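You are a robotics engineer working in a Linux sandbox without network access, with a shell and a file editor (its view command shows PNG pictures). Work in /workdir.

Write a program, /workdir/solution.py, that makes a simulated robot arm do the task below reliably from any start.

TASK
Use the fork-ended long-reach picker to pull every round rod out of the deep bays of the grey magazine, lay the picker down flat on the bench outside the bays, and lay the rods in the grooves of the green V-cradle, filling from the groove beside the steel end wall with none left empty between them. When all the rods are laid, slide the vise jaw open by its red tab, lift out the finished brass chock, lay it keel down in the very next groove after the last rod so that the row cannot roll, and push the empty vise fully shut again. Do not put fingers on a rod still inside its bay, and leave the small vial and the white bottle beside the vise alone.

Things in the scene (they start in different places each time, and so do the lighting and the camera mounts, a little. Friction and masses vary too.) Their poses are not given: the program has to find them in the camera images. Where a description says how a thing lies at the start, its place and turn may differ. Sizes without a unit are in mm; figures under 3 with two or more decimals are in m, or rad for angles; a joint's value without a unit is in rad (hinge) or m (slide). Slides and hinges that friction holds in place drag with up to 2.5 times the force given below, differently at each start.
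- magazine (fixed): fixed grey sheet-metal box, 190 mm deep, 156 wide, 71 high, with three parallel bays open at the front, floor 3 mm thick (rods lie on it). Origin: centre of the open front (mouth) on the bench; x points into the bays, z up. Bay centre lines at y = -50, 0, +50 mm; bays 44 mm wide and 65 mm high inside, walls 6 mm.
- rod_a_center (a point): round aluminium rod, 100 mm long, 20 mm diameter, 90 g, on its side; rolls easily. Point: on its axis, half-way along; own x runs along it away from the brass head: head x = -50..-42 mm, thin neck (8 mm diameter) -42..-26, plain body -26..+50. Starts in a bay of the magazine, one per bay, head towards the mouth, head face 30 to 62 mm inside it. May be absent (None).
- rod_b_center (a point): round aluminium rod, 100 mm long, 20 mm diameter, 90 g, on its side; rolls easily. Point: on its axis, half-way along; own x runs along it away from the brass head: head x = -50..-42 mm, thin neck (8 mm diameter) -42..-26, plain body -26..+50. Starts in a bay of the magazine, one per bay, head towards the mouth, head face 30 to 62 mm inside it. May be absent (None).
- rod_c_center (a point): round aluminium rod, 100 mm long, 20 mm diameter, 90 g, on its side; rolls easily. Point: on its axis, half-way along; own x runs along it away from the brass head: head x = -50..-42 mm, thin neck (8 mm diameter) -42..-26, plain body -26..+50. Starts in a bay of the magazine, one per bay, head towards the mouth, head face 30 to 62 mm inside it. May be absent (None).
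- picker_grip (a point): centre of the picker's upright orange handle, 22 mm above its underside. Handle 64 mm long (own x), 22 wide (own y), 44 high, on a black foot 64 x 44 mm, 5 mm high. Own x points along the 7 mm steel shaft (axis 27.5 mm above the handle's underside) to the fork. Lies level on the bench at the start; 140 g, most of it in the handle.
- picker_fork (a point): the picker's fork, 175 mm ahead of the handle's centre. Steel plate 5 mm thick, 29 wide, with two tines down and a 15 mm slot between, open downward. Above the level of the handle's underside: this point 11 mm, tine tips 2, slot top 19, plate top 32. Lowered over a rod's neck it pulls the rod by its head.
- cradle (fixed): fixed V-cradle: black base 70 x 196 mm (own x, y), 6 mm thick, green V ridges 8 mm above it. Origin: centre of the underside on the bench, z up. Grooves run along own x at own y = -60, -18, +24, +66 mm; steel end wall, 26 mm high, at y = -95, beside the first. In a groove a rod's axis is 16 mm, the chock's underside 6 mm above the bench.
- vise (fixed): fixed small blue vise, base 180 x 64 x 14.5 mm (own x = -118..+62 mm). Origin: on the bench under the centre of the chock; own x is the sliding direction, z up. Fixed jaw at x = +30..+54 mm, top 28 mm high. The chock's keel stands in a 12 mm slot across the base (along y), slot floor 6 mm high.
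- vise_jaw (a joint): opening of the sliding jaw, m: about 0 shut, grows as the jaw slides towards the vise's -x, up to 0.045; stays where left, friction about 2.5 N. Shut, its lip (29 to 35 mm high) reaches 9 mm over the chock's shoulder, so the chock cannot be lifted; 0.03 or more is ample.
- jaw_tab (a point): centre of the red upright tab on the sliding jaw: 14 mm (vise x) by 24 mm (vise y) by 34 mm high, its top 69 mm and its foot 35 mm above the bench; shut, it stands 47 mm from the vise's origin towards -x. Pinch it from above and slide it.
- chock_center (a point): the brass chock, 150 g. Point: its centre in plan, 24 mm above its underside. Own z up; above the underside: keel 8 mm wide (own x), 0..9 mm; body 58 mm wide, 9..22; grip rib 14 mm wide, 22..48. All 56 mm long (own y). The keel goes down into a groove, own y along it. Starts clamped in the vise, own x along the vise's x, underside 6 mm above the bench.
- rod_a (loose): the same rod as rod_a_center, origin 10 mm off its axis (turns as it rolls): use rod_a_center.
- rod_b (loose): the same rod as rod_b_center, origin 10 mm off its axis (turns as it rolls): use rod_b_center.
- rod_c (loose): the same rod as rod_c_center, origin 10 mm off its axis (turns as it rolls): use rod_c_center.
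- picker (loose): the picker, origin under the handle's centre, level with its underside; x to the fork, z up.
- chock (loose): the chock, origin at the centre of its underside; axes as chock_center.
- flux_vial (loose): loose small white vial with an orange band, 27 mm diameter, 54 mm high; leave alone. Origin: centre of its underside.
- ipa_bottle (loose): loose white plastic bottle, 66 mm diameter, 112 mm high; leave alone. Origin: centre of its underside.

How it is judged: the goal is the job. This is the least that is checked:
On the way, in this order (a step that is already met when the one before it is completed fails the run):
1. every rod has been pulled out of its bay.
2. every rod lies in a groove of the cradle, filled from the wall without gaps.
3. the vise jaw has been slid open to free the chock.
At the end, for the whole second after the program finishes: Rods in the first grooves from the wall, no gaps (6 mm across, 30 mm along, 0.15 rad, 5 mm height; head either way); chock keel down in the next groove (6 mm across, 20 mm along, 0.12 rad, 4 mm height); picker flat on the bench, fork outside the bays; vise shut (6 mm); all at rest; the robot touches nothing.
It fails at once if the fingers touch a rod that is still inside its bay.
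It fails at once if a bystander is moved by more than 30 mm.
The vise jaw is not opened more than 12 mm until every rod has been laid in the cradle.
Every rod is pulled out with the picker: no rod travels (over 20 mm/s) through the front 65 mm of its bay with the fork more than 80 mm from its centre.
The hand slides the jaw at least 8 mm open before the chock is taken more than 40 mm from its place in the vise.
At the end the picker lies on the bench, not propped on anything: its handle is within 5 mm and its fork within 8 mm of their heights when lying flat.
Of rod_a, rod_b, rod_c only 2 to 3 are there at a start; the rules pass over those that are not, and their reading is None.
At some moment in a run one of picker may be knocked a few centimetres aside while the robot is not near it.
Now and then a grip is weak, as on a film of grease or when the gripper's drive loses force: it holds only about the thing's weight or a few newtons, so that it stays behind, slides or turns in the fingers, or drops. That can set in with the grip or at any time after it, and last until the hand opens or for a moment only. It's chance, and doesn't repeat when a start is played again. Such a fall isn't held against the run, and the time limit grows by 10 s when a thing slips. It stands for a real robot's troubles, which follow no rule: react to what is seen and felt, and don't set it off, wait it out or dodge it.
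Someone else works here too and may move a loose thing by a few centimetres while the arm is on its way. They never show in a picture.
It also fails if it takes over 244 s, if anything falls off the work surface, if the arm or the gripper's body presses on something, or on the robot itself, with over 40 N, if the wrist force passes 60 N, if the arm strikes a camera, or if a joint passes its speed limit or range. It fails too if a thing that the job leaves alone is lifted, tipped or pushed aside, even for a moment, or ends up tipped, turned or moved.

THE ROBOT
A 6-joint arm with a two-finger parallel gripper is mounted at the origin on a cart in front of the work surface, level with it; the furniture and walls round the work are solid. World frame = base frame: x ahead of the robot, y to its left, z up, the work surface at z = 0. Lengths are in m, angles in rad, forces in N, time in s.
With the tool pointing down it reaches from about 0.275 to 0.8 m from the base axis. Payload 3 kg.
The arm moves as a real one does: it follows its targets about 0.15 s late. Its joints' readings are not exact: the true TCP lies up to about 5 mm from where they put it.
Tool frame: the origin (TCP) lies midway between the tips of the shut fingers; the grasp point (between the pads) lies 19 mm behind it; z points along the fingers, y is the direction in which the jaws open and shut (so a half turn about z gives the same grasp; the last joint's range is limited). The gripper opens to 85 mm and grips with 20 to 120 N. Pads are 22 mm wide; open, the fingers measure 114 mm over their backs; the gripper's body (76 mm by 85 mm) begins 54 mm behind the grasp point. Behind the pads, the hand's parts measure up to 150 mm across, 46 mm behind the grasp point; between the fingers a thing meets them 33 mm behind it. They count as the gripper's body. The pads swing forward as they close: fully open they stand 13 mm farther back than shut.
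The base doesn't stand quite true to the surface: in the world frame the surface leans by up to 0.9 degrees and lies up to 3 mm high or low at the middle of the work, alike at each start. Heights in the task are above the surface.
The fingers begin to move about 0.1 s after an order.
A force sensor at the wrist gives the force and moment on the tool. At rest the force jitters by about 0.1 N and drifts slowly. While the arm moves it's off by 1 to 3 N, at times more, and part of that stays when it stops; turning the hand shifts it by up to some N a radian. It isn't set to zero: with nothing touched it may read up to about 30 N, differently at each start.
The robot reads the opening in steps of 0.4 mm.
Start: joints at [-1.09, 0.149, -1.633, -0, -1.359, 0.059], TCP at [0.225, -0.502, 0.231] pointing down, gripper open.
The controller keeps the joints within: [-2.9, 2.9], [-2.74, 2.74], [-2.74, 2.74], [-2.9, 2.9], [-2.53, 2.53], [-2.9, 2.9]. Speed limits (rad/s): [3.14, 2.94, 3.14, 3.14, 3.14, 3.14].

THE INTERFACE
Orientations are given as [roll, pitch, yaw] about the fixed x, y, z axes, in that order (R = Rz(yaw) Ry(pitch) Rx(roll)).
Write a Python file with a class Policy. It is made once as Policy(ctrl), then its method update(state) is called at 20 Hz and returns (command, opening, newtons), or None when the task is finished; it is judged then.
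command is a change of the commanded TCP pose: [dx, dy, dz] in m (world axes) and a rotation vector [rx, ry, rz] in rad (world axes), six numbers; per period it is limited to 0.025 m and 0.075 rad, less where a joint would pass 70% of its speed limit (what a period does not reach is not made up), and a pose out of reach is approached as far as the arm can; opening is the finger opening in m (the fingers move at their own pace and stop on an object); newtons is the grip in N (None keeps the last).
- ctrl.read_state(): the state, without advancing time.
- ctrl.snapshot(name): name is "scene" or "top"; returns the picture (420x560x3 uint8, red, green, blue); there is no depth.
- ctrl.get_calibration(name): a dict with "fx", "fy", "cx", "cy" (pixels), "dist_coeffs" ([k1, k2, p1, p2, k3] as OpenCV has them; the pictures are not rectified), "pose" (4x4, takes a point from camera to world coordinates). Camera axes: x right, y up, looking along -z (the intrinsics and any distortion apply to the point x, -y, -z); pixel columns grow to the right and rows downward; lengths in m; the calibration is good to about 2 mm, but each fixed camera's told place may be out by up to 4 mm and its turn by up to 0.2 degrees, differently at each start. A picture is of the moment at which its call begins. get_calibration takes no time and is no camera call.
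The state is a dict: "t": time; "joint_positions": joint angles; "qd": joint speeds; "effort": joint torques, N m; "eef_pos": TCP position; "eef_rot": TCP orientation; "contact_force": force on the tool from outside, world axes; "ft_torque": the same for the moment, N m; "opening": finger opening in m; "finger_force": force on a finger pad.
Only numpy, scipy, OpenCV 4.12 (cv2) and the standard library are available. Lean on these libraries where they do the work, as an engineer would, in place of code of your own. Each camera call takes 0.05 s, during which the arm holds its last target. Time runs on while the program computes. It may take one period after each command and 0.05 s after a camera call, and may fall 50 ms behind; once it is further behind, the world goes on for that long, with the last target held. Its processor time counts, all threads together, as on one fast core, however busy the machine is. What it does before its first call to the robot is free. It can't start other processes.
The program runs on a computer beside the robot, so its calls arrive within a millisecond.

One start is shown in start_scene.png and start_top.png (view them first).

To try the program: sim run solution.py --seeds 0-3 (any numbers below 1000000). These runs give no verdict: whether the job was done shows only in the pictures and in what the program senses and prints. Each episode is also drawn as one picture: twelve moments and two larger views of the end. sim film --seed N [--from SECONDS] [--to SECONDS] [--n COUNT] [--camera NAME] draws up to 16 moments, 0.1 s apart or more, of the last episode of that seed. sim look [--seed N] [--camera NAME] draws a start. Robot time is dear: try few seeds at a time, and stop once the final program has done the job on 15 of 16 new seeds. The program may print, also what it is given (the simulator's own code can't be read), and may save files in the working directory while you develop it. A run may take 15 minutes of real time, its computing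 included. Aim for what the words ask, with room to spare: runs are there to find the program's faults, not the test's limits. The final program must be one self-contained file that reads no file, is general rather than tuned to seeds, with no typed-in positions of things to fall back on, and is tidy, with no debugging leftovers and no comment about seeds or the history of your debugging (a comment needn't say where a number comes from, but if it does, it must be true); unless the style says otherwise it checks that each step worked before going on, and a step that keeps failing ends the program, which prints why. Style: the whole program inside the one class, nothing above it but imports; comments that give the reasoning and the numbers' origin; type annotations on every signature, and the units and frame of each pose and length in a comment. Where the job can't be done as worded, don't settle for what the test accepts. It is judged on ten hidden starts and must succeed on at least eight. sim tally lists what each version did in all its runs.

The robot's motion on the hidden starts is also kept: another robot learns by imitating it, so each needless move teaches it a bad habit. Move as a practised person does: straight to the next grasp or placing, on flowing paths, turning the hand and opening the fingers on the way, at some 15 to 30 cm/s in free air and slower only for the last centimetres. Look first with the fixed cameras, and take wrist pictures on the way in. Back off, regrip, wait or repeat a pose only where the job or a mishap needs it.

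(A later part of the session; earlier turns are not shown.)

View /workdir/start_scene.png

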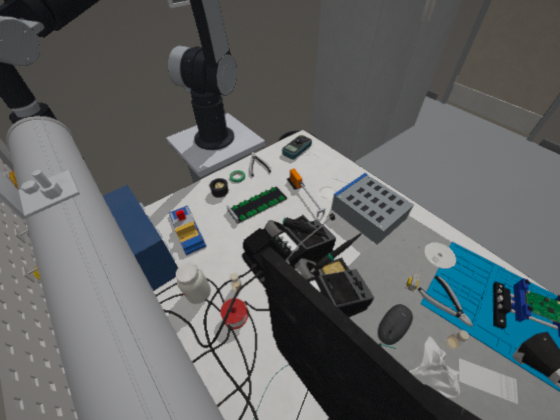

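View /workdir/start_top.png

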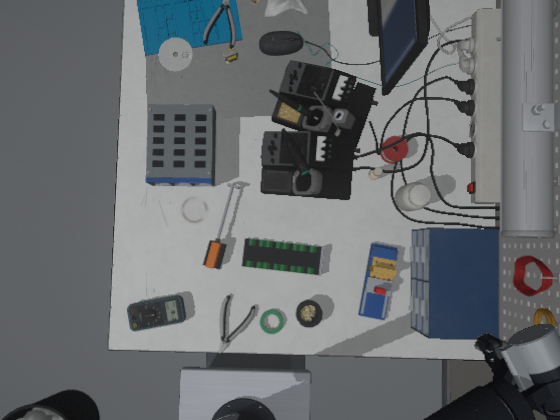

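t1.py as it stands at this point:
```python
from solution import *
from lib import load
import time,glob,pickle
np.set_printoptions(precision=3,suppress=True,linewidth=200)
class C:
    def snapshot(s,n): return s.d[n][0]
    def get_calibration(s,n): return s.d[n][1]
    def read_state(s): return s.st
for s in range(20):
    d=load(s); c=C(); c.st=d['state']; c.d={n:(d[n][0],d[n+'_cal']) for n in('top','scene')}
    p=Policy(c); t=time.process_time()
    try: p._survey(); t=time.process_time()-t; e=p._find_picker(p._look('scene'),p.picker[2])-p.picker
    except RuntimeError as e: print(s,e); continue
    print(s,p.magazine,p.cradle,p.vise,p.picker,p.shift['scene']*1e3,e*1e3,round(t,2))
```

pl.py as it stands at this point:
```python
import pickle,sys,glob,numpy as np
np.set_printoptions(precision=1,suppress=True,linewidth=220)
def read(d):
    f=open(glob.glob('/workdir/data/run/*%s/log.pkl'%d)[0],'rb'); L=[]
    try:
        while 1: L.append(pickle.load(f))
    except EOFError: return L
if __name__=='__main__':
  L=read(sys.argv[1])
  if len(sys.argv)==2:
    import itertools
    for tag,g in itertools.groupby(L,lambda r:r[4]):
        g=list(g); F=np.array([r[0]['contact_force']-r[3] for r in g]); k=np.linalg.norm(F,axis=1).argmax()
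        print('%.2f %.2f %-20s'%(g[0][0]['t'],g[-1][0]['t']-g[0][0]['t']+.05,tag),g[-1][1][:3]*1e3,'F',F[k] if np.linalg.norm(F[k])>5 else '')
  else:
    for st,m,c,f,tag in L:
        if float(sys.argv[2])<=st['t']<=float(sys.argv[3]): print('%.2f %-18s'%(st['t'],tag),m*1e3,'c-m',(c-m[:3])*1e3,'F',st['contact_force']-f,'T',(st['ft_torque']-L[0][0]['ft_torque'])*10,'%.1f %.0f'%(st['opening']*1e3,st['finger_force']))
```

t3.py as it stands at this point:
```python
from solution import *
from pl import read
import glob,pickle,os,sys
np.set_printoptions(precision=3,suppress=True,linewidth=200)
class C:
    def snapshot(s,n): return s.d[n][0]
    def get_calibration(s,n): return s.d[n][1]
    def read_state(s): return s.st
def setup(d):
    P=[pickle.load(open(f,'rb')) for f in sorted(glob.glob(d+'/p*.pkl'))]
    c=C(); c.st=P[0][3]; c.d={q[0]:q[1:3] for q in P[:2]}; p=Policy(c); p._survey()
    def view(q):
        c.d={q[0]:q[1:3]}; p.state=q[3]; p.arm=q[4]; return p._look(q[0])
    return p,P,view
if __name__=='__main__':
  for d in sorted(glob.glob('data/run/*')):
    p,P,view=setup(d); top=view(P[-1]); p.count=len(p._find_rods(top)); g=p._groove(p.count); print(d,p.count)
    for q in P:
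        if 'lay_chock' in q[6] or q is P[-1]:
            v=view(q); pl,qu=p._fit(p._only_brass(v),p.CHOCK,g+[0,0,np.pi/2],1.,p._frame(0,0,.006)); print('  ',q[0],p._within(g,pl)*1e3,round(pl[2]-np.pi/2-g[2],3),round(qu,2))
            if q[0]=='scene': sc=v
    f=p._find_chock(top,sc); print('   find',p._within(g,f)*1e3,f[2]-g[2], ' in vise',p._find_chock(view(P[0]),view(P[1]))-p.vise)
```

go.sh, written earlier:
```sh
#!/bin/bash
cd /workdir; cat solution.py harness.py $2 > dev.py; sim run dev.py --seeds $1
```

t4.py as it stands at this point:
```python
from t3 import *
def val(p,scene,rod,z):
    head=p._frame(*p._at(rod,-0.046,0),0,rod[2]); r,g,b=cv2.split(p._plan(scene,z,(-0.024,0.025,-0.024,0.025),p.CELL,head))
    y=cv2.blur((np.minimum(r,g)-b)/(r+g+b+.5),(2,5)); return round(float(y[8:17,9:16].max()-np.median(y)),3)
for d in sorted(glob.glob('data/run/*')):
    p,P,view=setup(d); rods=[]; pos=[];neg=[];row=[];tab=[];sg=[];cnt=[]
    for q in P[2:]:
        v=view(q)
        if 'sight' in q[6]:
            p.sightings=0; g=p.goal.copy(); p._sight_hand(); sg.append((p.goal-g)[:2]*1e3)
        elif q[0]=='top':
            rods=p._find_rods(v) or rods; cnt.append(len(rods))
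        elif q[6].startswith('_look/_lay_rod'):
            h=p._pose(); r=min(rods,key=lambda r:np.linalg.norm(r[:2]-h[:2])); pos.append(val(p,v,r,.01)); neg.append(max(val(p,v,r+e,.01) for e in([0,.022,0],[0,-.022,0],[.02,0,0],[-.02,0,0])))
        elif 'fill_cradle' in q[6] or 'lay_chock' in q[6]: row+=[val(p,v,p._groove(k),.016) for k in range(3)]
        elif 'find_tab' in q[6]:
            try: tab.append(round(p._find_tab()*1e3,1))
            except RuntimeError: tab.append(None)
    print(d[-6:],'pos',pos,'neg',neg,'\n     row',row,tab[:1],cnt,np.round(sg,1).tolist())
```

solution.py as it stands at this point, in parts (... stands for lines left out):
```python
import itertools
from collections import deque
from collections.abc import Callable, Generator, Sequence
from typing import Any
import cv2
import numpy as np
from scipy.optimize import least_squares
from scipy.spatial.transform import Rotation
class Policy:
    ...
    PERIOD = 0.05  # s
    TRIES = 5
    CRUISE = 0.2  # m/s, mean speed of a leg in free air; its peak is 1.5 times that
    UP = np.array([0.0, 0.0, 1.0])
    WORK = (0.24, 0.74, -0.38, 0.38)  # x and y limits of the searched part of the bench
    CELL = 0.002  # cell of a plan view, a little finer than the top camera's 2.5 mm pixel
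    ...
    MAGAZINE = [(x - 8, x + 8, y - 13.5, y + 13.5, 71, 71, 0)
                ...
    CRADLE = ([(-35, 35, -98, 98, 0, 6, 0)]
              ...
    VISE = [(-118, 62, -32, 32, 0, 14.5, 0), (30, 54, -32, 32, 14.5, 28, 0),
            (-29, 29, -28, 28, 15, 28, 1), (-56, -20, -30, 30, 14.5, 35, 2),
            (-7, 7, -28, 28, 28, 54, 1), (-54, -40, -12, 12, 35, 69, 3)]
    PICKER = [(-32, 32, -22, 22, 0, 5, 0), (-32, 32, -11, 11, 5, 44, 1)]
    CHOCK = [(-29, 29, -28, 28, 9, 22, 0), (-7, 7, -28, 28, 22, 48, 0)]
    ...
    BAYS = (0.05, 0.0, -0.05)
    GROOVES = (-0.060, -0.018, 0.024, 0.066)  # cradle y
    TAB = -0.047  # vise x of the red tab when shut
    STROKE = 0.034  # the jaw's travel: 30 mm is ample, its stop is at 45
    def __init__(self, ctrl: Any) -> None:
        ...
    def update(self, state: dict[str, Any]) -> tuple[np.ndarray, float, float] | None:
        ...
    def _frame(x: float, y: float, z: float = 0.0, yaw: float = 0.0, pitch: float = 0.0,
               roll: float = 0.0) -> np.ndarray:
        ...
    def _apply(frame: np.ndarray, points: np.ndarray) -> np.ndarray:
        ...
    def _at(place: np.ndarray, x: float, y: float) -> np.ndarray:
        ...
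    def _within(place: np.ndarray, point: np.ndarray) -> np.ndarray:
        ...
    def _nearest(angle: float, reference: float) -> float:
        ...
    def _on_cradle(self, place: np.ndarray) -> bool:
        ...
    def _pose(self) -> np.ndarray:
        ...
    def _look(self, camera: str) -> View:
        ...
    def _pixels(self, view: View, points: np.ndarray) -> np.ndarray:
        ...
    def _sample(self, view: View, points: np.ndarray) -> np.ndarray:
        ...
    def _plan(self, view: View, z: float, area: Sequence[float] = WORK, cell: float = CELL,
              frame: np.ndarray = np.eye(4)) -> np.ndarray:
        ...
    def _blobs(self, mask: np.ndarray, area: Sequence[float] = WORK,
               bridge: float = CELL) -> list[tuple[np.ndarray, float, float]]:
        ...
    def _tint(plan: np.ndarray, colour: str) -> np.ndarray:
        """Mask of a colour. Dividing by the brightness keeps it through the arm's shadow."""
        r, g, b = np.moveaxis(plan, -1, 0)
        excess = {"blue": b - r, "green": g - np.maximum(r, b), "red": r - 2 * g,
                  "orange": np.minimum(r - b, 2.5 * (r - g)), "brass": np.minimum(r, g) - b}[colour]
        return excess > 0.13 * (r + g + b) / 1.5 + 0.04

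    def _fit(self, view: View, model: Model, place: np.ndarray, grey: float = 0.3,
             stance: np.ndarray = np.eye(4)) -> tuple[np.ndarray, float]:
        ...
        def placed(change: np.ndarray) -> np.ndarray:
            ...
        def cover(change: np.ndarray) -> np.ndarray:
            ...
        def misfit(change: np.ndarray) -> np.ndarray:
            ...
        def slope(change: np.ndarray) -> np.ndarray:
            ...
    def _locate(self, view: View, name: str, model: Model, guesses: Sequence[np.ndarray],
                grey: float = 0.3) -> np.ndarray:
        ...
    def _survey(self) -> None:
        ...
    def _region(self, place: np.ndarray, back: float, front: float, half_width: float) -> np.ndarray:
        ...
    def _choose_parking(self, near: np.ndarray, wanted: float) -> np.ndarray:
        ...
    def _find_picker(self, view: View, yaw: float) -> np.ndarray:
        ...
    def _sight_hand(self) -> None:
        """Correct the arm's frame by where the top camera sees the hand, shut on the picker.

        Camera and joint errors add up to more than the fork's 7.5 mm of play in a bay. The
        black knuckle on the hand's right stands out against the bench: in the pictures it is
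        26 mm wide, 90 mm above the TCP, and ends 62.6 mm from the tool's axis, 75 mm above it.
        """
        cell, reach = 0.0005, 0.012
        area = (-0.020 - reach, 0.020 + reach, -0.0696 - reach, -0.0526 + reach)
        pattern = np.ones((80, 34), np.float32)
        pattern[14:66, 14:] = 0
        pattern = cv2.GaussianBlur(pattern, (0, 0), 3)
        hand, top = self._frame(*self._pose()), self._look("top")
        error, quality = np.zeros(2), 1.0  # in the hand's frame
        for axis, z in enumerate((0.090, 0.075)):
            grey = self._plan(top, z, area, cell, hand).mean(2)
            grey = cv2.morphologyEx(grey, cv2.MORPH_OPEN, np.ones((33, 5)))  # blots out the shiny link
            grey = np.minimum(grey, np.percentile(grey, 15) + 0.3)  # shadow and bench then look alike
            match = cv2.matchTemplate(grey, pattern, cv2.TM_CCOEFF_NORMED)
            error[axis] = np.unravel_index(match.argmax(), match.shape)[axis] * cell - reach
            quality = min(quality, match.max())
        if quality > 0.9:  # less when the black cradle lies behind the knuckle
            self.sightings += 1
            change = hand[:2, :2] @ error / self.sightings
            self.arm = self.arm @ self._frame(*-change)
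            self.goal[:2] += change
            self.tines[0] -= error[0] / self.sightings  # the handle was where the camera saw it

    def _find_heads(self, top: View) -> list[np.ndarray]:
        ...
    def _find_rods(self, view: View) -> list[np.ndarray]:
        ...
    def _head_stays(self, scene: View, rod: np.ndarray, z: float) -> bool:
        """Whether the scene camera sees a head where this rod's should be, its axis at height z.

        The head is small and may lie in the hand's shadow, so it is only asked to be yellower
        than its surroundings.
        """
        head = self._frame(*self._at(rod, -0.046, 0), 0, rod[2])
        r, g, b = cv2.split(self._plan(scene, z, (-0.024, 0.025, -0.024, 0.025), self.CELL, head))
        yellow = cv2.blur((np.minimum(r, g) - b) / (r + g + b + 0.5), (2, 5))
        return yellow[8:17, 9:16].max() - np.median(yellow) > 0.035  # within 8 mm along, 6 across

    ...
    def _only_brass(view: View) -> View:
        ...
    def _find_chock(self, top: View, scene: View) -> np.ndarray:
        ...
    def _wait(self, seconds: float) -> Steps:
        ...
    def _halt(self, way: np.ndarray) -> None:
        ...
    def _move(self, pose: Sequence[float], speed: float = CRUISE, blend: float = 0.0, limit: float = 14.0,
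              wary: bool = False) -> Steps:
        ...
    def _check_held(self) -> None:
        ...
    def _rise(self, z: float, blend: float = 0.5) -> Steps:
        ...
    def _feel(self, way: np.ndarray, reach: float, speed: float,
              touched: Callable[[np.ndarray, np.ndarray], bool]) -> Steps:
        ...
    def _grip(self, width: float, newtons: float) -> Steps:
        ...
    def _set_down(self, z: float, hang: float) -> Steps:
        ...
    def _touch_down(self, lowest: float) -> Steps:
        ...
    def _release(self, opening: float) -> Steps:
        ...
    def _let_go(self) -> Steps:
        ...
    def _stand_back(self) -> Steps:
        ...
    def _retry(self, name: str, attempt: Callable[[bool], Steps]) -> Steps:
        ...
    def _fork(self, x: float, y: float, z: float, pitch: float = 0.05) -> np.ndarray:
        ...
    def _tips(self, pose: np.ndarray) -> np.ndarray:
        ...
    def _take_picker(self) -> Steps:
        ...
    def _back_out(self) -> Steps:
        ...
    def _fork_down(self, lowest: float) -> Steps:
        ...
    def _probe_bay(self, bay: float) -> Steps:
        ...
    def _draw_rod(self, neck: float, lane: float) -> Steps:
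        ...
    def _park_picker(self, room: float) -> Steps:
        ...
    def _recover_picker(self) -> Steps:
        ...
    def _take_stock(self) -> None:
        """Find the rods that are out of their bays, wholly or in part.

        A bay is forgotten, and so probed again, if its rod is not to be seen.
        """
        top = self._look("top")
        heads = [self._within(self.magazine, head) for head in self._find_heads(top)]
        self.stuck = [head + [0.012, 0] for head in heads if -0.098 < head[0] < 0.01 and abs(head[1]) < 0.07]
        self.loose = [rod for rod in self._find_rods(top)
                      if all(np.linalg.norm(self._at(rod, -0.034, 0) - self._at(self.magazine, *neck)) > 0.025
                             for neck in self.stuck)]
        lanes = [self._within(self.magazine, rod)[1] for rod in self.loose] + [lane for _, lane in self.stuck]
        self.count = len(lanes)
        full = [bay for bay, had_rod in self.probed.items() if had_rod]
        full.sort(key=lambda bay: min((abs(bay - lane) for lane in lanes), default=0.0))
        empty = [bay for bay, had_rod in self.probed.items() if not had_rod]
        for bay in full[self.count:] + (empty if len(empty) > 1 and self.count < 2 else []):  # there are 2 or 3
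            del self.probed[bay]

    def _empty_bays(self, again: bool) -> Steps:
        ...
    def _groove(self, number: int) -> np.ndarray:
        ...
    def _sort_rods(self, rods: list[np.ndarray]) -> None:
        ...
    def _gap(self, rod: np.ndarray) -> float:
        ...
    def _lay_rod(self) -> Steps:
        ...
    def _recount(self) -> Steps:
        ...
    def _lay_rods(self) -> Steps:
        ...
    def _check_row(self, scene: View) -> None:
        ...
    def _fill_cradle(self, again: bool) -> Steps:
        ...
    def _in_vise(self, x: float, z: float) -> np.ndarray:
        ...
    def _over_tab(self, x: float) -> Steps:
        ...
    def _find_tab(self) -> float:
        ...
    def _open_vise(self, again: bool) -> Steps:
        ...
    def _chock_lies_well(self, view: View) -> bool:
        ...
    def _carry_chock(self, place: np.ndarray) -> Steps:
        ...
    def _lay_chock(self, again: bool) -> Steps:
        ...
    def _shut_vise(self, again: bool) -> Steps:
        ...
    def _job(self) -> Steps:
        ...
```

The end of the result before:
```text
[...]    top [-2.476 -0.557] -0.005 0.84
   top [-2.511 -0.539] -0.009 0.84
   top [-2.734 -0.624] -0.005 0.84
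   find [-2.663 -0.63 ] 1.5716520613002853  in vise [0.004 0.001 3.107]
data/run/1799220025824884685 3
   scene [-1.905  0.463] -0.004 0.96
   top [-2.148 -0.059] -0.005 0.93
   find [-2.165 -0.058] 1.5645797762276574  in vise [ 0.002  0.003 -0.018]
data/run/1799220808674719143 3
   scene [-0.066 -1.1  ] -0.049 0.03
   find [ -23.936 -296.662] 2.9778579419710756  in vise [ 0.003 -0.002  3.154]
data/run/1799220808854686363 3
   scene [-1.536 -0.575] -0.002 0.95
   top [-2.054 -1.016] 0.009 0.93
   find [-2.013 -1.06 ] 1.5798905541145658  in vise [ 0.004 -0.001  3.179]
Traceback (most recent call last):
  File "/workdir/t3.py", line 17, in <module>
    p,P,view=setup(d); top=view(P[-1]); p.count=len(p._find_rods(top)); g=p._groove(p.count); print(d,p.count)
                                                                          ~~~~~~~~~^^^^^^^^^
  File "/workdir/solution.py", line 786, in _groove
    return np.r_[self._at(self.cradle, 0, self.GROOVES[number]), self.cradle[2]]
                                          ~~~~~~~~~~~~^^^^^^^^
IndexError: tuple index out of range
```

```bash
cd /workdir; python3 - <<'E'
s=open('solution.py').read()
def rep(a,b):
    global s
    assert s.count(a)==1,(s.count(a),a)
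    s=s.replace(a,b)
rep('"red": r - 2 * g,','"red": np.minimum(r - g, r - 2 * g + b),')
rep('''        yellow = cv2.blur((np.minimum(r, g) - b) / (r + g + b + 0.5), (2, 5))
        return yellow[8:17, 9:16].max() - np.median(yellow) > 0.035  # within 8 mm along, 6 across
''','''        yellow = cv2.GaussianBlur((np.minimum(r, g) - b) / (r + g + b + 0.5), (0, 0), 2.0, sigmaY=1.0)
        peak = yellow[8:17, 8:17].max()  # within 8 mm, and not just the skirt of something further off
        return bool(peak >= yellow[7:18, 7:18].max() and peak - np.median(yellow) > 0.035)
''')
rep("ends 62.6 mm","ends 62 mm"); rep("-0.0696 - reach, -0.0526 + reach","-0.069 - reach, -0.052 + reach")
rep("self.count = len(lanes)","self.count = min(len(lanes), len(self.BAYS))")
open('solution.py','w').write(s)
t=open('t4.py').read()
a=t.index('def val'); b=t.index('for d in')
t=t[:a]+"val=lambda p,v,r,z:int(p._head_stays(v,r,z))\n"+t[b:]
t=t.replace("pos.append(val(p,v,r,.01))","pos.append(sum(val(p,v,r+e,.01) for e in([0,0,0],[.002,0,0],[-.002,0,0],[0,.002,0],[0,-.002,0])))").replace(".022",".015").replace(".02,",".015,").replace("round(p._find_tab()*1e3,1)","round(float(p._find_tab())*1e3,1)")
open('t4.py','w').write(t)
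E
OMP_NUM_THREADS=1 python3 t4.py | cut -c1-110;  OMP_NUM_THREADS=1 python3 t1.py | cut -c1-100
```

```text
484396 pos [5, 5, 5] neg [0, 0, 0] 
     row [1, 1, 1, 1, 1, 1] [-43.5] [3, 2, 2, 3] [[0.5, -5.1], [-0.5, 1.0]]
856100 pos [5, 5] neg [0, 0] 
     row [1, 1, 0, 1, 1, 0] [-44.5] [0, 2, 1, 2, 2, 2] [[-3.3, 5.2], [0.0, 0.0], [-0.9, -0.4]]
006553 pos [4, 3] neg [1, 1] 
     row [1, 1, 0, 1, 1, 0] [-46.1] [2, 1, 2, 2, 2] [[2.3, 0.9], [1.1, 0.4]]
884685 pos [5, 4, 2] neg [1, 1, 1] 
     row [1, 1, 1, 1, 1, 1] [-44.3] [3, 2, 2, 3] [[-4.4, 0.9], [1.5, -0.2]]
719143 pos [5, 5, 5, 5, 5, 5] neg [0, 0, 0, 0, 0, 0] 
     row [] [] [0, 1, 2, 1, 2, 2, 2, 2] [[-1.0, -1.5], [-1.0, -0.6], [-0.3, -0.4]]
686363 pos [5, 4, 4] neg [0, 1, 1] 
     row [1, 1, 1, 1, 1, 1] [-45.0] [3, 2, 2, 3] [[-0.2, 0.5], [1.0, 0.4]]
611705 pos [5, 5, 5, 5, 5, 5] neg [0, 1, 1, 1, 0, 0] 
     row [] [] [3, 2, 3, 3, 3, 3] [[-0.5, -1.9], [0.6, 1.5]]
451119 pos [5, 5, 5, 5, 5] neg [0, 0, 0, 0, 0] 
     row [] [] [3, 3, 3, 3, 3] [[0.6, -1.3], [0.6, 0.9]]
105232 pos [5, 5, 5] neg [0, 0, 0] 
     row [1, 1, 1, 1, 1, 1] [-46.2] [3, 2, 2, 3] [[0.0, 0.0], [4.5, 1.9], [-0.0, -0.5]]
747479 pos [5, 5] neg [0, 1] 
     row [1, 1, 0, 1, 1, 0] [-46.6] [2, 1] [[0.8, 1.4], [0.6, 0.9]]
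989668 pos [5, 5, 5] neg [0, 0, 0] 
     row [1, 1, 1, 1, 1, 1] [-45.7] [3, 2, 2, 3] [[0.0, 0.0], [-6.7, -1.1], [0.5, -0.1]]
258628 pos [5, 5, 5, 5, 5] neg [0, 1, 0, 1, 1] 
     row [] [] [2, 2, 2, 2, 2] [[-0.4, 2.7], [1.7, 1.3]]
0 [ 0.631  0.149 -0.151] [ 0.422 -0.128  0.118] [ 0.445 -0.324 -0.075] [0.427 0.101 0.353] [-8.323  
1 [0.626 0.132 0.018] [ 0.428 -0.04   0.01 ] [ 0.476 -0.235  0.121] [ 0.412  0.12  -0.048] [ 5.928 -
2 [ 0.623  0.118 -0.135] [ 0.467 -0.06  -0.006] [ 0.453 -0.229  0.053] [0.43  0.115 0.404] [-2.412 -
3 [ 0.651  0.108 -0.045] [ 0.448 -0.107 -0.005] [ 0.455 -0.277 -0.035] [ 0.435  0.069 -0.084] [2.173
4 [ 0.643  0.201 -0.102] [ 0.449 -0.077 -0.067] [ 0.461 -0.326 -0.083] [0.42  0.17  0.363] [ 2.414 -
5 [ 0.66   0.144 -0.14 ] [ 0.474 -0.091 -0.003] [ 0.463 -0.275  0.102] [0.403 0.193 0.255] [ 0.293 -
6 [ 0.626  0.126 -0.081] [ 0.436 -0.066 -0.092] [ 0.438 -0.297  0.064] [ 0.4    0.133 -0.267] [0.155
7 [ 0.655  0.135 -0.011] [ 0.433 -0.069 -0.026] [ 0.403 -0.298 -0.17 ] [0.425 0.087 0.005] [ 5.717 -
8 [ 0.65   0.172 -0.109] [ 0.415 -0.123  0.103] [ 0.415 -0.327 -0.263] [ 0.436  0.096 -0.379] [-2.22
9 [ 0.654  0.117 -0.014] [ 0.484 -0.062  0.048] [ 0.466 -0.279 -0.02 ] [0.448 0.085 0.097] [-7.734  
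10 [ 0.668  0.146 -0.126] [ 0.457 -0.06  -0.053] [ 0.416 -0.265 -0.073] [ 0.419  0.155 -0.198] [-0.8
11 [ 0.627  0.112 -0.146] [ 0.425 -0.099  0.072] [ 0.471 -0.266  0.056] [ 0.442  0.062 -0.021] [ 1.6
12 [ 0.626  0.234 -0.122] [ 0.458 -0.058  0.035] [ 0.471 -0.281  0.09 ] [0.432 0.184 0.506] [ 2.762 
13 [ 0.664  0.147 -0.106] [ 0.435 -0.04   0.021] [ 0.467 -0.235  0.   ] [ 0.436  0.126 -0.11 ] [-3.1
14 [0.665 0.108 0.006] [ 0.436 -0.06  -0.08 ] [ 0.434 -0.243  0.18 ] [0.409 0.124 0.003] [ 0.998 -3.
15 [ 0.674  0.093 -0.086] [ 0.445 -0.061 -0.024] [ 0.427 -0.238  0.01 ] [0.452 0.148 0.08 ] [ 3.968 
16 [ 0.653  0.203 -0.142] [ 0.426 -0.081  0.022] [ 0.405 -0.291 -0.058] [0.429 0.175 0.166] [ 1.849 
17 [ 0.629  0.152 -0.087] [ 0.498 -0.062  0.064] [ 0.443 -0.236  0.071] [ 0.423  0.219 -0.09 ] [6.15
18 [ 0.645  0.155 -0.136] [ 0.47  -0.092 -0.028] [ 0.439 -0.29  -0.073] [0.429 0.057 0.207] [ 2.731 
19 [ 0.61   0.194 -0.139] [ 0.451 -0.122 -0.006] [ 0.444 -0.291  0.011] [0.415 0.112 0.183] [-5.369
```

```bash
cd /workdir; python3 - <<'E'
s=open('solution.py').read()
s=s.replace('''        than its surroundings.
''','''        than its surroundings. The rod hides its lower part; what shows centres 4 mm higher.
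''').replace("self._plan(scene, z, (-0.024","self._plan(scene, z + 0.004, (-0.024")
open('solution.py','w').write(s)
E
OMP_NUM_THREADS=1 python3 t4.py | cut -c1-70; time ./go.sh 6-13
```

```text
484396 pos [5, 5, 5] neg [0, 0, 0] 
     row [1, 1, 1, 1, 1, 1] [-43.5] [3, 2, 2, 3] [[0.5, -5.1], [-0.5, 
856100 pos [5, 5] neg [0, 0] 
     row [1, 1, 0, 1, 1, 0] [-44.5] [0, 2, 1, 2, 2, 2] [[-3.3, 5.2], [
006553 pos [5, 5] neg [0, 0] 
     row [1, 1, 0, 1, 1, 0] [-46.1] [2, 1, 2, 2, 2] [[2.3, 0.9], [1.1,
884685 pos [5, 5, 5] neg [0, 0, 1] 
     row [1, 1, 1, 1, 1, 1] [-44.3] [3, 2, 2, 3] [[-4.4, 0.9], [1.5, -
719143 pos [5, 5, 5, 5, 5, 5] neg [0, 0, 0, 0, 0, 0] 
     row [] [] [0, 1, 2, 1, 2, 2, 2, 2] [[-1.0, -1.5], [-1.0, -0.6], [
686363 pos [5, 5, 5] neg [0, 0, 0] 
     row [1, 1, 1, 1, 1, 1] [-45.0] [3, 2, 2, 3] [[-0.2, 0.5], [1.0, 0
611705 pos [5, 5, 5, 5, 5, 5] neg [0, 0, 0, 0, 0, 0] 
     row [] [] [3, 2, 3, 3, 3, 3] [[-0.5, -1.9], [0.6, 1.5]]
451119 pos [5, 5, 5, 5, 5] neg [0, 0, 0, 0, 0] 
     row [] [] [3, 3, 3, 3, 3] [[0.6, -1.3], [0.6, 0.9]]
105232 pos [5, 5, 5] neg [0, 0, 0] 
     row [1, 1, 1, 1, 1, 1] [-46.2] [3, 2, 2, 3] [[0.0, 0.0], [4.5, 1.
747479 pos [5, 5] neg [0, 0] 
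     row [1, 1, 0, 1, 1, 0] [-46.6] [2, 1] [[0.8, 1.4], [0.6, 0.9]]
989668 pos [5, 5, 5] neg [0, 0, 0] 
     row [1, 1, 1, 1, 1, 1] [-45.7] [3, 2, 2, 3] [[0.0, 0.0], [-6.7, -
258628 pos [5, 5, 5, 5, 5] neg [0, 0, 0, 0, 0] 
     row [] [] [2, 2, 2, 2, 2] [[-0.4, 2.7], [1.7, 1.3]]
seed 6: ran (57.08 s, 0.33 s of it while the program computed)
  peaks (forces smoothed over 0.04 s; joint_speed as a share of its limit): {'wrist_N': 21.66, 'joint_speed': 0.26}; upsets: ['picker knocked at 26.9 s']
  printed:
    /workdir/data/run/1799221705997125129
    sight [-0.7 -2.4]; sight [0.3 0.7]; tips [84.2 50.   8.8]; -; tips [83.8 -0.3  8.5]; -; tips [ 83.8 -50.2   8.6]; -; chock [-0.3  0.9] -0.003 q0.96; feel [ 399.8 -300.1   45.5] [-38.5  -0.3]; tab -45.7; Done: 3 rods and the chock are in the cradle, and the vise is shut.
    T 53.6
    chock [-0.5 -0.2] 0.007 q0.93; rod [ -0.1 -60.9] -0.00; rod [-0.9 24.9] 0.01; rod [ -0.5 -17.9] -0.01; 
seed 7: stopped at 60.63 s: the force at the wrist passed 60 N (60.63 s, 0.49 s of it while the program computed)
  peaks (forces smoothed over 0.04 s; joint_speed as a share of its limit): {'wrist_N': 68.27, 'joint_speed': 0.32}; upsets: ['picker knocked at 29.7 s']
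  printed:
    /workdir/data/run/1799221706417886214
    sight [ 0.6 -1.3]; sight [0.3 0.7]; tips [84.9 49.8  8.6]; -; tips [84.3 -0.1  8.9]; -; tips [ 84.5 -50.3   8.3]; -; [slip 48.7 w14 ff 11/28] 49.0 s, laying the chock: it slipped out of the fingers
    chock [-0.5 -2.3] -0.020 q0.25; 54.8 s, laying the chock: the way is blocked
    chock [-0.6 -2.4] -0.006 q0.25; 60.6 s, laying the chock: the way is blocked
seed 8: ran (56.92 s, 0.32 s of it while the program computed)
  peaks (forces smoothed over 0.04 s; joint_speed as a share of its limit): {'wrist_N': 17.78, 'joint_speed': 0.3}; upsets: ['picker was moved 16 mm at 2.7 s', 'picker knocked at 30.0 s']
  printed:
    /workdir/data/run/1799221705936037942
    sight [-1.1 -2. ]; 4.9 s, emptying the bays: the picker has shifted in the fingers
    [slip 4.9 w22 ff 26/61] tips [-45.1 -42.    1.3]; sight [0.  0.2]; tips [84.8 49.8  8.5]; -; -; tips [95.6 -0.2  2.1]; tips [ 85.1 -50.2   8.7]; -; chock [2.1 1.2] 0.009 q0.97; feel [ 367.  -292.5   45.4] [-36.3  -0.3]; tab -44.6; Done: 2 rods and the chock are in the cradle, and the vise is shut.
    T 53.2
    chock [1.3 0.2] -0.009 q0.92; rod [ -0.3 -60.8] -0.01; rod [ -1.  -17.2] 0.03; 
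seed 9: ran (70.2 s, 0.2 s of it while the program computed)
  peaks (forces smoothed over 0.04 s; joint_speed as a share of its limit): {'wrist_N': 20.95, 'joint_speed': 0.38}; upsets: ['picker was moved 22 mm at 2.6 s', 'picker knocked at 40.5 s']
  printed:
    /workdir/data/run/1799221705974636820
    sight [0. 0.]; sight [5.  1.9]; [slip 6.5 w22 ff 18/61] tips [84.  50.   8.7]; -; 11.2 s, emptying the bays: the picker has shifted in the fingers
    tips [-91.2   2.3   7.4]; sight [-0.3 -0.2]; tips [83.3  0.3  8.2]; -; tips [ 83.3 -50.2   8.9]; -; [slip 44.5 w20 ff 13/24] 44.9 s, laying the rods: it slipped out of the fingers
    chock [0.  1.2] -0.015 q0.94; feel [ 429.2 -280.    43.7] [-37.2  -1.6]; tab -46.3; Done: 3 rods and the chock are in the cradle, and the vise is shut.
    T 66.7
    chock [-0.2 -0.1] -0.005 q0.93; rod [ -0.6 -59.3] 0.02; rod [ -0.4 -18.2] -0.00; rod [-0.7 24.4] 0.01; 
seed 10: ran (51.08 s, 0.33 s of it while the program computed)
  peaks (forces smoothed over 0.04 s; joint_speed as a share of its limit): {'wrist_N': 18.23, 'joint_speed': 0.45}; upsets: ['picker knocked at 47.9 s']
  printed:
    /workdir/data/run/1799221936354646968
    sight [0.8 1.4]; sight [0.3 0.7]; tips [84.9 50.   8.6]; -; tips [84.9 -0.1  8.6]; -; -; tips [ 95.7 -50.1   2.1]; chock [-1.9  1.8] 0.023 q0.91; feel [ 379.6 -262.4   45.5] [-36.6  -0.4]; tab -46.5; Done: 2 rods and the chock are in the cradle, and the vise is shut.
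    T 47.4
    chock [-3.5 -0.3] 0.011 q0.91; rod [ -1.3 -60.5] -0.01; rod [ -1.  -17.6] 0.00; 
seed 11: ran (59.12 s, 0.22 s of it while the program computed)
  peaks (forces smoothed over 0.04 s; joint_speed as a share of its limit): {'wrist_N': 21.06, 'joint_speed': 0.33}; upsets: ['picker knocked at 26.9 s']
  printed:
    /workdir/data/run/1799221973432708698
    sight [0. 0.]; sight [-6.2 -1.1]; tips [83.8 49.8  8.5]; -; sight [-0.2  0. ]; tips [83.6 -0.2  8.5]; -; tips [ 83.9 -50.1   8.6]; -; [slip 33.6 w20 ff 4/24] feel [ 426.9 -117.8   11.8] [-35.8 150.8]; chock [-1.8  1.6] 0.006 q0.92; feel [ 433.8 -268.7   45.4] [-37.4  -0.3]; tab -45.8; Done: 3 rods and the chock are in the cradle, and the vise is shut.
    T 55.7
    chock [-2.1 -0.2] 0.004 q0.87; rod [-1.9 25.9] 0.02; rod [ -1.6 -60.6] 0.02; rod [  0.9 -18.6] -0.01; 
seed 12: ran (51.13 s, 0.28 s of it while the program computed)
  peaks (forces smoothed over 0.04 s; joint_speed as a share of its limit): {'wrist_N': 20.99, 'joint_speed': 0.45}; upsets: ['picker knocked at 27.7 s']
  printed:
    /workdir/data/run/1799221987048016827
    sight [-0.1  2.2]; sight [0.6 0.9]; tips [82.6 49.9  8.5]; -; -; tips [95.7 -0.1  2.1]; tips [ 83.1 -50.1   8.8]; -; chock [-1.9  1.2] 0.015 q0.95; feel [ 435.7 -285.4   43.7] [-35.5  -1.5]; tab -45.5; Done: 2 rods and the chock are in the cradle, and the vise is shut.
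    T 47.7
    chock [-3.  -0.4] -0.005 q0.93; rod [ -0.8 -60.2] 0.00; rod [ -2.1 -16.8] 0.02; 
seed 13: ran (72.18 s, 0.33 s of it while the program computed)
  peaks (forces smoothed over 0.04 s; joint_speed as a share of its limit): {'wrist_N': 22.68, 'joint_speed': 0.3}; upsets: ['picker was moved 32 mm at 2.5 s', 'picker knocked at 49.4 s']
  printed:
    /workdir/data/run/1799222057809801359
    sight [0. 0.]; sight [2.6 1.2]; 6.7 s, emptying the bays: the way is blocked
    [slip 6.7 w22 ff 59/59] tips [-29.3  53.8   1.8]; sight [-0.2  0. ]; tips [83.7 49.9  8.5]; -; tips [83.7 -0.2  8.5]; -; tips [ 84.1 -50.1   8.7]; -; [slip 54.6 w14 ff 12/32] 55.0 s, laying the chock: it slipped out of the fingers
    chock [-0.8 -3. ] 0.003 q0.16; chock [-0.4  0.7] -0.003 q0.95; feel [ 431.5 -236.2   43.7] [-35.8  -1.7]; tab -44.3; Done: 3 rods and the chock are in the cradle, and the vise is shut.
    T 68.7
    chock [-1.7 -0.4] -0.008 q0.92; rod [ -0.8 -17.9] 0.02; rod [-1.6 25. ] 0.01; rod [ -0.4 -60.1] 0.01; 
seed 6 drawn, picture: /workdir/pics/film_52_6.png
seed 7 drawn, picture: /workdir/pics/film_52_7.png
seed 8 drawn, picture: /workdir/pics/film_52_8.png
seed 9 drawn, picture: /workdir/pics/film_52_9.png
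seed 10 drawn, picture: /workdir/pics/film_52_10.png
seed 11 drawn, picture: /workdir/pics/film_52_11.png
seed 12 drawn, picture: /workdir/pics/film_52_12.png
seed 13 drawn, picture: /workdir/pics/film_52_13.png
8 run

real	12m20.196s
user	0m0.160s
sys	0m0.055s
```

```bash
cd /workdir; python3 pl.py 417886214 48.4 49.3; python3 pl.py 417886214 | tail -22; python3 pl.py 417886214 54.4 55; python3 pl.py 809801359 5.6 7.0; cat > t5.py <<'E'
from t3 import *
ims=[]
p,P,view=setup(glob.glob('data/run/*'+sys.argv[1])[0]); print(p.vise,p.cradle)
for q in P[-4:]:
    v=view(q); x,y=p.vise[:2]
    ims.append(p._plan(v,.035,(x-.12,x+.12,y-.1,y+.1),.0005)[:480,:400][::-1,::-1])
    if q[0]=='top': top=v
    else: print(p._find_chock(top,v)-p.vise)
cv2.imwrite('a.png',np.clip(np.hstack(ims)[...,::-1]*220,0,255).astype(np.uint8))
E
python3 t5.py 417886214
```

View /workdir/a.png

```text
48.40 _carry_chock:947   [  415.   -328.     34.  -1833.     -1.6] c-m [-0.3  0.6 -1. ] F [-0.  0.  0.] T [-0.1 -0.1  0.4] 20.7 0
48.45 _carry_chock:947   [  415.1  -328.     34.1 -1833.     -1.7] c-m [-0.4  0.6 -1.1] F [-4.4  3.1 19.2] T [ 2.5  1.3 -0. ] 13.5 24
48.50 _carry_chock:952   [  415.2  -328.1    34.1 -1833.     -1.8] c-m [-0.5  0.7 -1.1] F [-0.3  0.   8.6] T [0.1 0.7 0.3] 13.5 28
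48.55 _carry_chock:952   [  415.2  -328.1    34.1 -1833.     -1.8] c-m [-0.5  0.7  0.3] F [-0.3  0.   8.9] T [-0.1  0.2  0.4] 13.5 28
48.60 _carry_chock:952   [  415.2  -328.1    34.1 -1833.     -1.8] c-m [-0.5  0.7  4. ] F [-0.2  0.   8.8] T [0.  0.1 0.3] 13.5 28
48.65 _carry_chock:952   [  415.1  -328.1    34.  -1833.     -1.8] c-m [-0.5  0.7  9.5] F [ 1.3 -0.1  0.8] T [-0.6 -2.   0.5] 13.5 27
48.70 _carry_chock:952   [  415.1  -328.1    34.  -1833.     -1.7] c-m [-0.4  0.6 15.9] F [ 0.7  0.  -0.3] T [-0.2 -1.   0.5] 13.9 11
48.75 _carry_chock:952   [  415.   -328.     34.1 -1833.     -1.6] c-m [-0.4  0.6 22.5] F [ 1.3 -0.2 -1.9] T [-0.5 -1.   0.4] 13.9 7
48.80 _carry_chock:952   [  413.9  -327.2    35.6 -1833.     -0.5] c-m [ 0.8 -0.2 27.2] F [ 2.5 -1.1 -2.2] T [-1.9 -5.3  0.8] 13.9 7
48.85 _carry_chock:953   [  412.4  -326.2    39.4 -1833.1     0.8] c-m [ 2.3 -1.2 28.8] F [ 4.2 -1.1 -0.4] T [-2.5 -8.4  0.5] 14.7 6
48.90 _carry_chock:953   [  411.2  -325.5    45.1 -1833.2     1.5] c-m [ 3.5 -1.4 26.6] F [ 2.1 -0.7 -0.5] T [-1.5 -5.3  0.5] 14.7 4
48.95 _carry_chock:953   [  410.9  -325.5    52.4 -1833.3     1.6] c-m [ 3.7 -0.2 20.6] F [0.1 0.  0. ] T [-0.5 -1.9  0.5] 14.3 1
49.00 _carry_chock:953   [  411.6  -326.     59.8 -1833.4     0.8] c-m [ 3.   2.4 13.2] F [-0.2  0.   0.6] T [-0.2  0.2  0.5] 10.3 0
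49.05 _let_go:595        [  412.7  -326.4    66.1 -1832.8    -0.4] c-m [-0.  0. -0.] F [-0.1  0.2  0.4] T [-0.3 -0.1  0.5] 2.4 0
49.10 _let_go:595        [  413.8  -326.3    70.3 -1826.3    -1.5] c-m [-1.  -0.2 -4.2] F [0.  0.  0.4] T [-0.3 -0.1  0.4] 0.0 0
49.15 _let_go:595        [  414.5  -325.9    72.2 -1822.6    -2.4] c-m [-1.8 -0.5 -6.1] F [0.  0.4 0.4] T [ 0.1 -0.5  0.4] 0.0 0
49.20 _let_go:595        [  414.5  -325.9    72.2 -1822.6    -2.4] c-m [-1.8 -0.5 -6.2] F [-0.1  0.  -0.5] T [ 0.  -0.   0.4] 6.0 0
49.25 _let_go:596        [  414.7  -326.1    72.3 -1824.6    -2.6] c-m [-1.9 -0.4 -6.2] F [-0.3  0.1 -0.4] T [0.  0.  0.4] 13.1 0
49.30 _let_go:596        [  415.4  -326.6    72.3 -1826.4    -3.5] c-m [-2.7  0.1 -6.2] F [0.1 0.  0. ] T [-0.2 -0.1  0.4] 20.7 0
47.00 0.45 _carry_chock:940     [ 356.3 -316.4   87.7] F 
47.45 0.65 _carry_chock:946     [ 416.7 -330.5   50.2] F 
48.10 0.40 _carry_chock:947     [ 415.1 -328.    34.1] F [-4.4  3.1 19.2]
48.50 0.35 _carry_chock:952     [ 413.9 -327.2   35.6] F [-0.3  0.   8.9]
48.85 0.20 _carry_chock:953     [ 411.6 -326.    59.8] F 
49.05 0.20 _let_go:595          [ 414.5 -325.9   72.2] F 
49.25 0.20 _let_go:596          [ 416.4 -327.2   72.2] F 
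49.45 0.25 _stand_back:600      [ 414.5 -325.9   68.5] F 
49.70 2.05 _stand_back:601      [298.5 -15.6 133.9] F 
51.75 0.40 _stand_back:602      [290.9  -0.8 131.4] F 
52.15 0.50 _recount:862         [290.2  -0.3 130.7] F 
52.65 1.63 _carry_chock:940     [ 367.5 -202.1   98.7] F 
54.27 0.55 _carry_chock:946     [ 406.8 -304.    59.5] F 
54.83 0.20 _let_go:595          [ 410.9 -315.2   45. ] F [ 0.3  4.2 12.4]
55.02 0.20 _let_go:596          [ 408.2 -312.3   55.6] F 
55.23 0.30 _stand_back:600      [ 407.4 -309.4   57.4] F 
55.52 2.00 _stand_back:601      [297.5  -9.9 134.3] F 
57.52 0.40 _stand_back:602      [290.9  -0.2 131.5] F 
57.92 0.50 _recount:862         [290.3  -0.3 130.9] F 
58.42 1.62 _carry_chock:940     [ 367.2 -201.9   97.9] F 
60.04 0.55 _carry_chock:946     [ 406.5 -303.7   58.5] F 
60.59 0.05 _let_go:595          [ 408.6 -308.9   52.3] F [-3.2 13.5 55.4]
54.42 _carry_chock:946   [  384.5  -246.3    92.2 -1411.4     9.3] c-m [ 15.4 -42.4 -11.9] F [0.1 0.1 0.3] T [-0.3 -0.1  0.1] 33.4 0
54.48 _carry_chock:946   [  388.5  -256.3    90.3 -1467.5     9.1] c-m [ 14.4 -40.1 -16. ] F [-1.2  0.  -0.5] T [-0.3 -0.2  0.2] 33.8 0
54.52 _carry_chock:946   [  392.3  -266.     87.5 -1520.7     8.8] c-m [ 13.3 -37.5 -19.8] F [ 0.  -0.9  0. ] T [-0.3 -0.1  0.3] 33.8 0
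54.58 _carry_chock:946   [  395.9  -275.     83.7 -1570.7     8.4] c-m [ 12.1 -34.7 -22.8] F [ 0.1 -0.7  0. ] T [-0.3 -0.2  0.2] 33.8 0
54.62 _carry_chock:946   [  399.2  -283.4    78.7 -1617.2     8.2] c-m [ 10.8 -31.7 -24.6] F [ 0.3 -0.2  0.2] T [-0.3 -0.2  0.3] 33.8 0
54.67 _carry_chock:946   [  402.1  -291.1    72.8 -1659.9     8.2] c-m [  9.6 -28.5 -25. ] F [-0.1 -0.1  0. ] T [-0.3 -0.1  0.3] 33.8 0
54.73 _carry_chock:946   [  404.6  -298.     66.3 -1698.5     8.2] c-m [  8.4 -25.2 -24.1] F [ 0.9 -0.8 -0.6] T [-0.4 -0.2  0.4] 33.8 0
54.77 _carry_chock:946   [  406.8  -304.     59.5 -1732.5     8.3] c-m [  7.2 -21.6 -21.9] F [ 0.9 -1.1 -0.5] T [-0.4 -0.2  0.4] 33.8 0
54.83 _let_go:595        [  408.6  -309.2    52.9 -1761.8     8.5] c-m [ 0.1 -0.3  1.7] F [ 0.3  4.2 12.4] T [ 9.1 -2.8  1.1] 33.8 8
54.88 _let_go:595        [  410.8  -313.7    47.8 -1785.6     8.3] c-m [-2.2  4.6  7.1] F [-3.1  0.  -5.3] T [0.2 1.8 0.4] 33.8 0
54.92 _let_go:595        [  411.3  -315.6    43.8 -1793.2     8.6] c-m [-2.7  6.5 11.1] F [-2.3 -1.3 -3.9] T [-1.   0.9  0.4] 33.8 0
54.98 _let_go:595        [  410.9  -315.2    45.  -1786.9     8.1] c-m [-2.2  6.1  9.9] F [-1.5 -1.1 -1.4] T [-0.7  0.2  0.3] 39.8 0
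5.60 _probe_bay:674     [ 430.5  116.6   39.  -157.4   -0.2] c-m [14.1 41.2 -1. ] F [ 0.1  0.3 -0. ] T [-0.9  0.4 -1.9] 21.5 58
5.65 _probe_bay:674     [ 434.7  125.6   40.1 -153.2    2.9] c-m [14.6 43.2 -1.3] F [-0.7  0.  -1.3] T [-0.9  0.4 -1.9] 21.5 58
5.70 _probe_bay:674     [ 439.   135.4   40.8 -148.5    7.4] c-m [15.  44.2 -1.2] F [ 0.1 -0.1 -1.1] T [-1.   0.4 -2. ] 21.5 58
5.75 _probe_bay:674     [ 443.4  145.7   41.4 -143.6   12.3] c-m [15.  43.9 -1.1] F [ 0.3 -0.6 -2.1] T [-0.9  0.3 -1.9] 21.5 58
5.80 _probe_bay:674     [ 448.1  156.5   42.1 -138.6   17.1] c-m [14.3 42.2 -1.1] F [-0.   0.8 -0.2] T [-0.8  0.4 -1.8] 21.5 58
5.85 _probe_bay:674     [ 452.8  167.2   42.9 -133.6   21.7] c-m [13.7 39.1 -2.4] F [0.5 1.2 0. ] T [-0.7  0.1 -1.9] 21.5 58
5.90 _probe_bay:674     [ 457.5  177.7   43.6 -128.7   26.1] c-m [13.8 34.5 -5.4] F [-0.6  0.2  0.7] T [-0.5  0.1 -2. ] 21.5 58
5.95 _probe_bay:674     [ 461.8  187.5   44.2 -124.    30.1] c-m [14.  28.4 -9.3] F [0.  0.1 1. ] T [-0.4  0.  -2. ] 21.5 58
6.00 _probe_bay:674     [ 466.2  196.3   44.3 -119.7   33.6] c-m [ 13.3  21.1 -13.1] F [0.  0.5 0.4] T [-0.3  0.2 -1.9] 21.5 58
6.05 _probe_bay:674     [ 470.7  203.6   43.4 -115.9   36.2] c-m [ 11.4  13.4 -15.6] F [0.2 0.  0.5] T [-0.2  0.1 -1.9] 21.5 58
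6.10 _probe_bay:674     [ 475.2  209.2   41.3 -113.    38.2] c-m [  8.4   7.7 -15.6] F [ 0.3  0.4 -0.2] T [-0.1 -0.1 -2. ] 21.5 58
6.15 _probe_bay:678     [ 478.8  212.6   38.3 -111.5   40.8] c-m [  5.    4.3 -12.8] F [ 0.8  0.4 -0.5] T [-0.  -0.4 -2. ] 21.5 58
6.20 _probe_bay:678     [ 481.   213.9   34.7 -111.7   44.8] c-m [ 2.8  3.  -9.2] F [ 0.3  0.  -0.1] T [-0.6 -0.5 -2. ] 21.5 58
6.25 _probe_bay:680     [ 484.4  215.5   31.2 -111.9   49.2] c-m [ 2.1  2.6 -5.7] F [ 0.  -0.4 -0.3] T [-0.9 -0.3 -2. ] 21.5 58
6.35 _probe_bay:680     [ 485.1  215.9   27.  -110.6   51.8] c-m [ 3.6  1.8 -1.6] F [-0.3 -0.4 -0.7] T [-0.8 -0.1 -1.9] 21.5 58
6.40 _probe_bay:680     [ 485.5  216.1   26.5 -110.    51.2] c-m [ 5.5  1.1 -1.1] F [ 0.  -0.2  0. ] T [-0.8 -0.1 -1.9] 21.5 58
6.45 _probe_bay:680     [ 486.   216.3   26.6 -109.    50.6] c-m [ 7.8  0.4 -1.2] F [-0.1 -0.3  0. ] T [-0.9  0.2 -2. ] 21.5 58
6.50 _probe_bay:680     [ 487.2  216.9   26.8 -107.4   49.6] c-m [ 9.6 -0.8 -1.4] F [-0.1 -0.  -0.2] T [-1.   0.3 -1.8] 21.5 58
6.55 _probe_bay:681     [ 489.   217.8   27.  -105.2   48.3] c-m [10.5 -2.2 -1.6] F [0.3 0.  0. ] T [-0.9  0.2 -2. ] 21.5 58
6.60 _probe_bay:681     [ 491.4  219.    27.  -102.6   47. ] c-m [11.4 -4.  -1.7] F [-0.2  0.  -0. ] T [-0.8  0.  -1.9] 21.5 58
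6.65 _probe_bay:681     [ 494.2  219.9   26.8 -100.7   45.7] c-m [12.6 -5.4 -1.5] F [-0.2  0.1 -0. ] T [-0.6  0.2 -1.9] 21.5 58
6.70 _back_out:654      [ 495.4  219.6   26.  -100.    49.5] c-m [-2.   0.2  0. ] F [-22.8   0.3   4.1] T [ 0.2 35.5 -0.8] 21.5 59
6.75 _back_out:654      [495.7 218.7  24.8 -98.3  55.9] c-m [-3.4  1.2  2. ] F [-26.9   2.8  -0.2] T [ 5.5 52.3  4.6] 21.5 64
6.80 _back_out:654      [495.5 218.5  23.6 -98.4  60.1] c-m [-6.2  1.7  5.1] F [-14.9   4.7  -0.8] T [ 8.  29.7  5.4] 21.5 66
6.85 _back_out:654      [495.3 218.6  23.7 -98.1  59.9] c-m [-10.2   2.    7.8] F [-9.9  2.5 -1.1] T [ 5.  21.6  3.1] 21.5 63
6.90 _back_out:654      [ 494.8  219.1   24.3 -101.    57.7] c-m [-14.5   2.   10.3] F [-0.3 -0.7  0. ] T [-1.   1.4 -1.9] 21.5 58
6.95 _park_picker:718   [ 493.9  219.9   25.7 -102.3   53.7] c-m [-18.2   1.7  12. ] F [ 1.1  0.  -0. ] T [-0.7 -1.  -2. ] 21.5 58
7.00 _park_picker:718   [ 491.   220.3   27.9 -103.4   51.8] c-m [-19.2   1.7  12.3] F [ 1.7 -1.1  0.1] T [-0.9 -0.6 -1.9] 21.5 58
[ 0.415 -0.327 -0.263] [ 0.415 -0.123  0.103]
[-0.001 -0.002  3.152]
[-0.001 -0.005  3.112]
```

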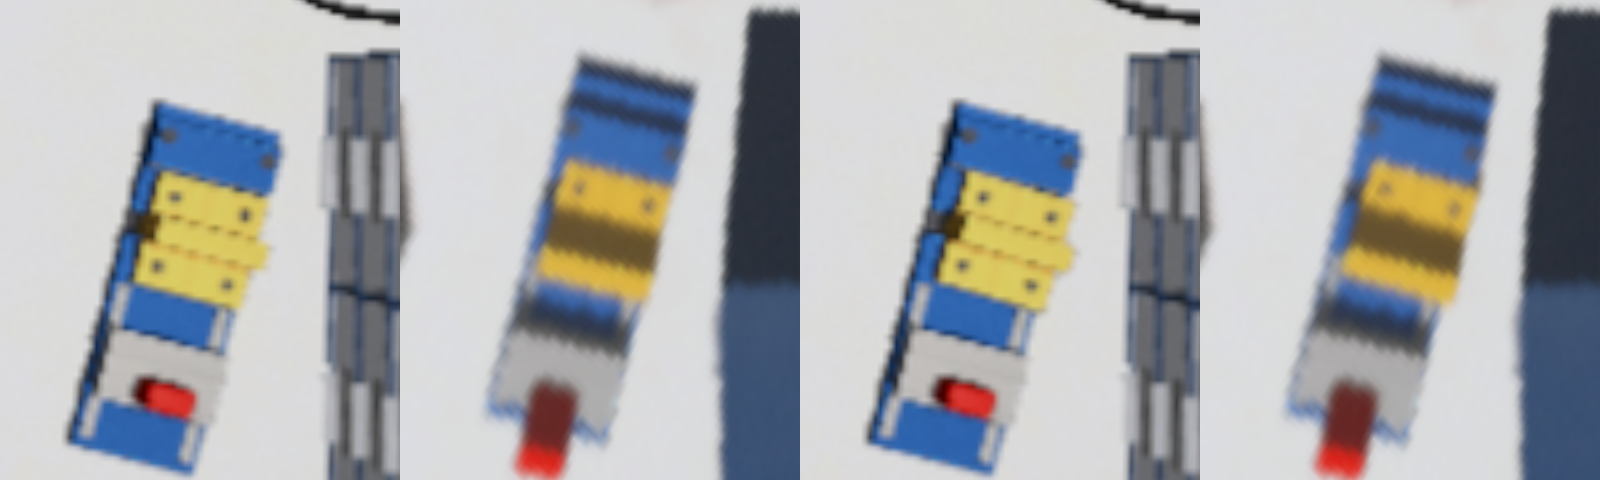

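```bash
cd /workdir; cat > t6.py <<'E'
from t3 import *
import itertools
np.set_printoptions(precision=1)
for d in sorted(glob.glob('data/run/*'))[-int(sys.argv[1]):]:
    p,P,view=setup(d); L=read(d[-9:]); p.tines=np.array([.175,0,-.0087]); out=[]
    T=np.array([p._tips(r[1])*1e3 for r in L]); ok=np.array(['probe_bay' in r[4] for r in L])
    for i in range(1,len(L)-30):
        if ok[i] and T[i-1,0]<-2<=T[i,0]:
            b=round(T[i,1]/50)*50; e=T[i:i+22,1]-b; out.append('%3d: %4.1f [%4.1f %4.1f] z%.1f'%(b,e[0],e.min(),e.max(),T[i,2]))
    print(d[-6:],' | '.join(out))
E
python3 t6.py 16
```

```text
719143  50:  1.4 [ 0.0  1.4] z11.1 |   0:  0.7 [-0.4  0.8] z10.9 | -50:  0.8 [-0.3  0.8] z10.4
686363  50:  1.8 [-0.3  1.8] z10.3 |   0:  1.3 [-0.5  1.4] z10.6 | -50:  1.0 [-0.4  1.2] z10.5
611705  50:  1.7 [-0.2  1.7] z10.2 |   0:  0.8 [-0.4  1.0] z10.5 | -50:  0.6 [-0.3  0.7] z10.4
451119  50:  3.7 [-0.3  3.7] z10.4 |   0:  0.9 [-0.5  1.3] z10.3 | -50:  0.7 [-0.4  1.0] z10.2
105232  50:  3.3 [ 0.1  5.2] z10.0 |   0:  0.7 [-0.4  0.7] z10.3 | -50:  0.3 [-0.3  0.3] z10.2
747479  50:  2.0 [-0.2  2.0] z10.4 |   0:  0.9 [-0.5  1.2] z10.4 | -50:  0.7 [-0.4  1.0] z10.3
989668  50:  1.2 [-0.5  1.2] z8.9 |   0:  0.9 [-0.7  1.0] z10.5 | -50:  0.6 [-0.5  0.7] z10.3
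258628  50:  3.3 [-0.4  3.3] z10.2 |   0:  0.9 [-0.6  1.4] z10.0 | -50:  0.6 [-0.5  1.3] z9.7
037942  50:  3.9 [ 0.1  3.9] z10.5 |   0:  0.6 [-0.4  0.8] z10.3 | -50:  0.8 [-0.3  0.8] z10.1
636820  50:  2.4 [ 0.2  5.5] z9.9 |   0:  0.5 [ 0.1  0.5] z10.6 | -50:  0.3 [-0.4  0.3] z10.7
125129  50:  1.6 [-0.2  1.6] z10.2 |   0:  0.6 [-0.4  0.9] z10.2 | -50:  0.5 [-0.4  0.6] z10.4
886214  50:  3.2 [-0.3  3.2] z10.3 |   0:  0.9 [-0.5  1.3] z10.3 | -50:  0.7 [-0.5  1.0] z10.2
646968  50:  2.0 [-0.2  2.0] z10.4 |   0:  0.9 [-0.5  1.2] z10.4 | -50:  0.7 [-0.4  1.0] z10.3
708698  50:  1.8 [-0.3  1.8] z9.3 |   0:  0.9 [-0.5  0.9] z10.7 | -50:  0.6 [-0.4  0.7] z10.6
016827  50:  3.4 [-0.4  3.4] z10.1 |   0:  0.9 [-0.6  1.4] z10.0 | -50:  0.6 [-0.5  1.3] z9.6
801359  50:  5.0 [ 3.5  5.0] z10.2 |  50:  0.7 [-0.1  0.9] z10.2 |   0:  1.1 [-0.5  1.1] z10.6 | -50:  0.8 [-0.4  0.9] z10.6
```

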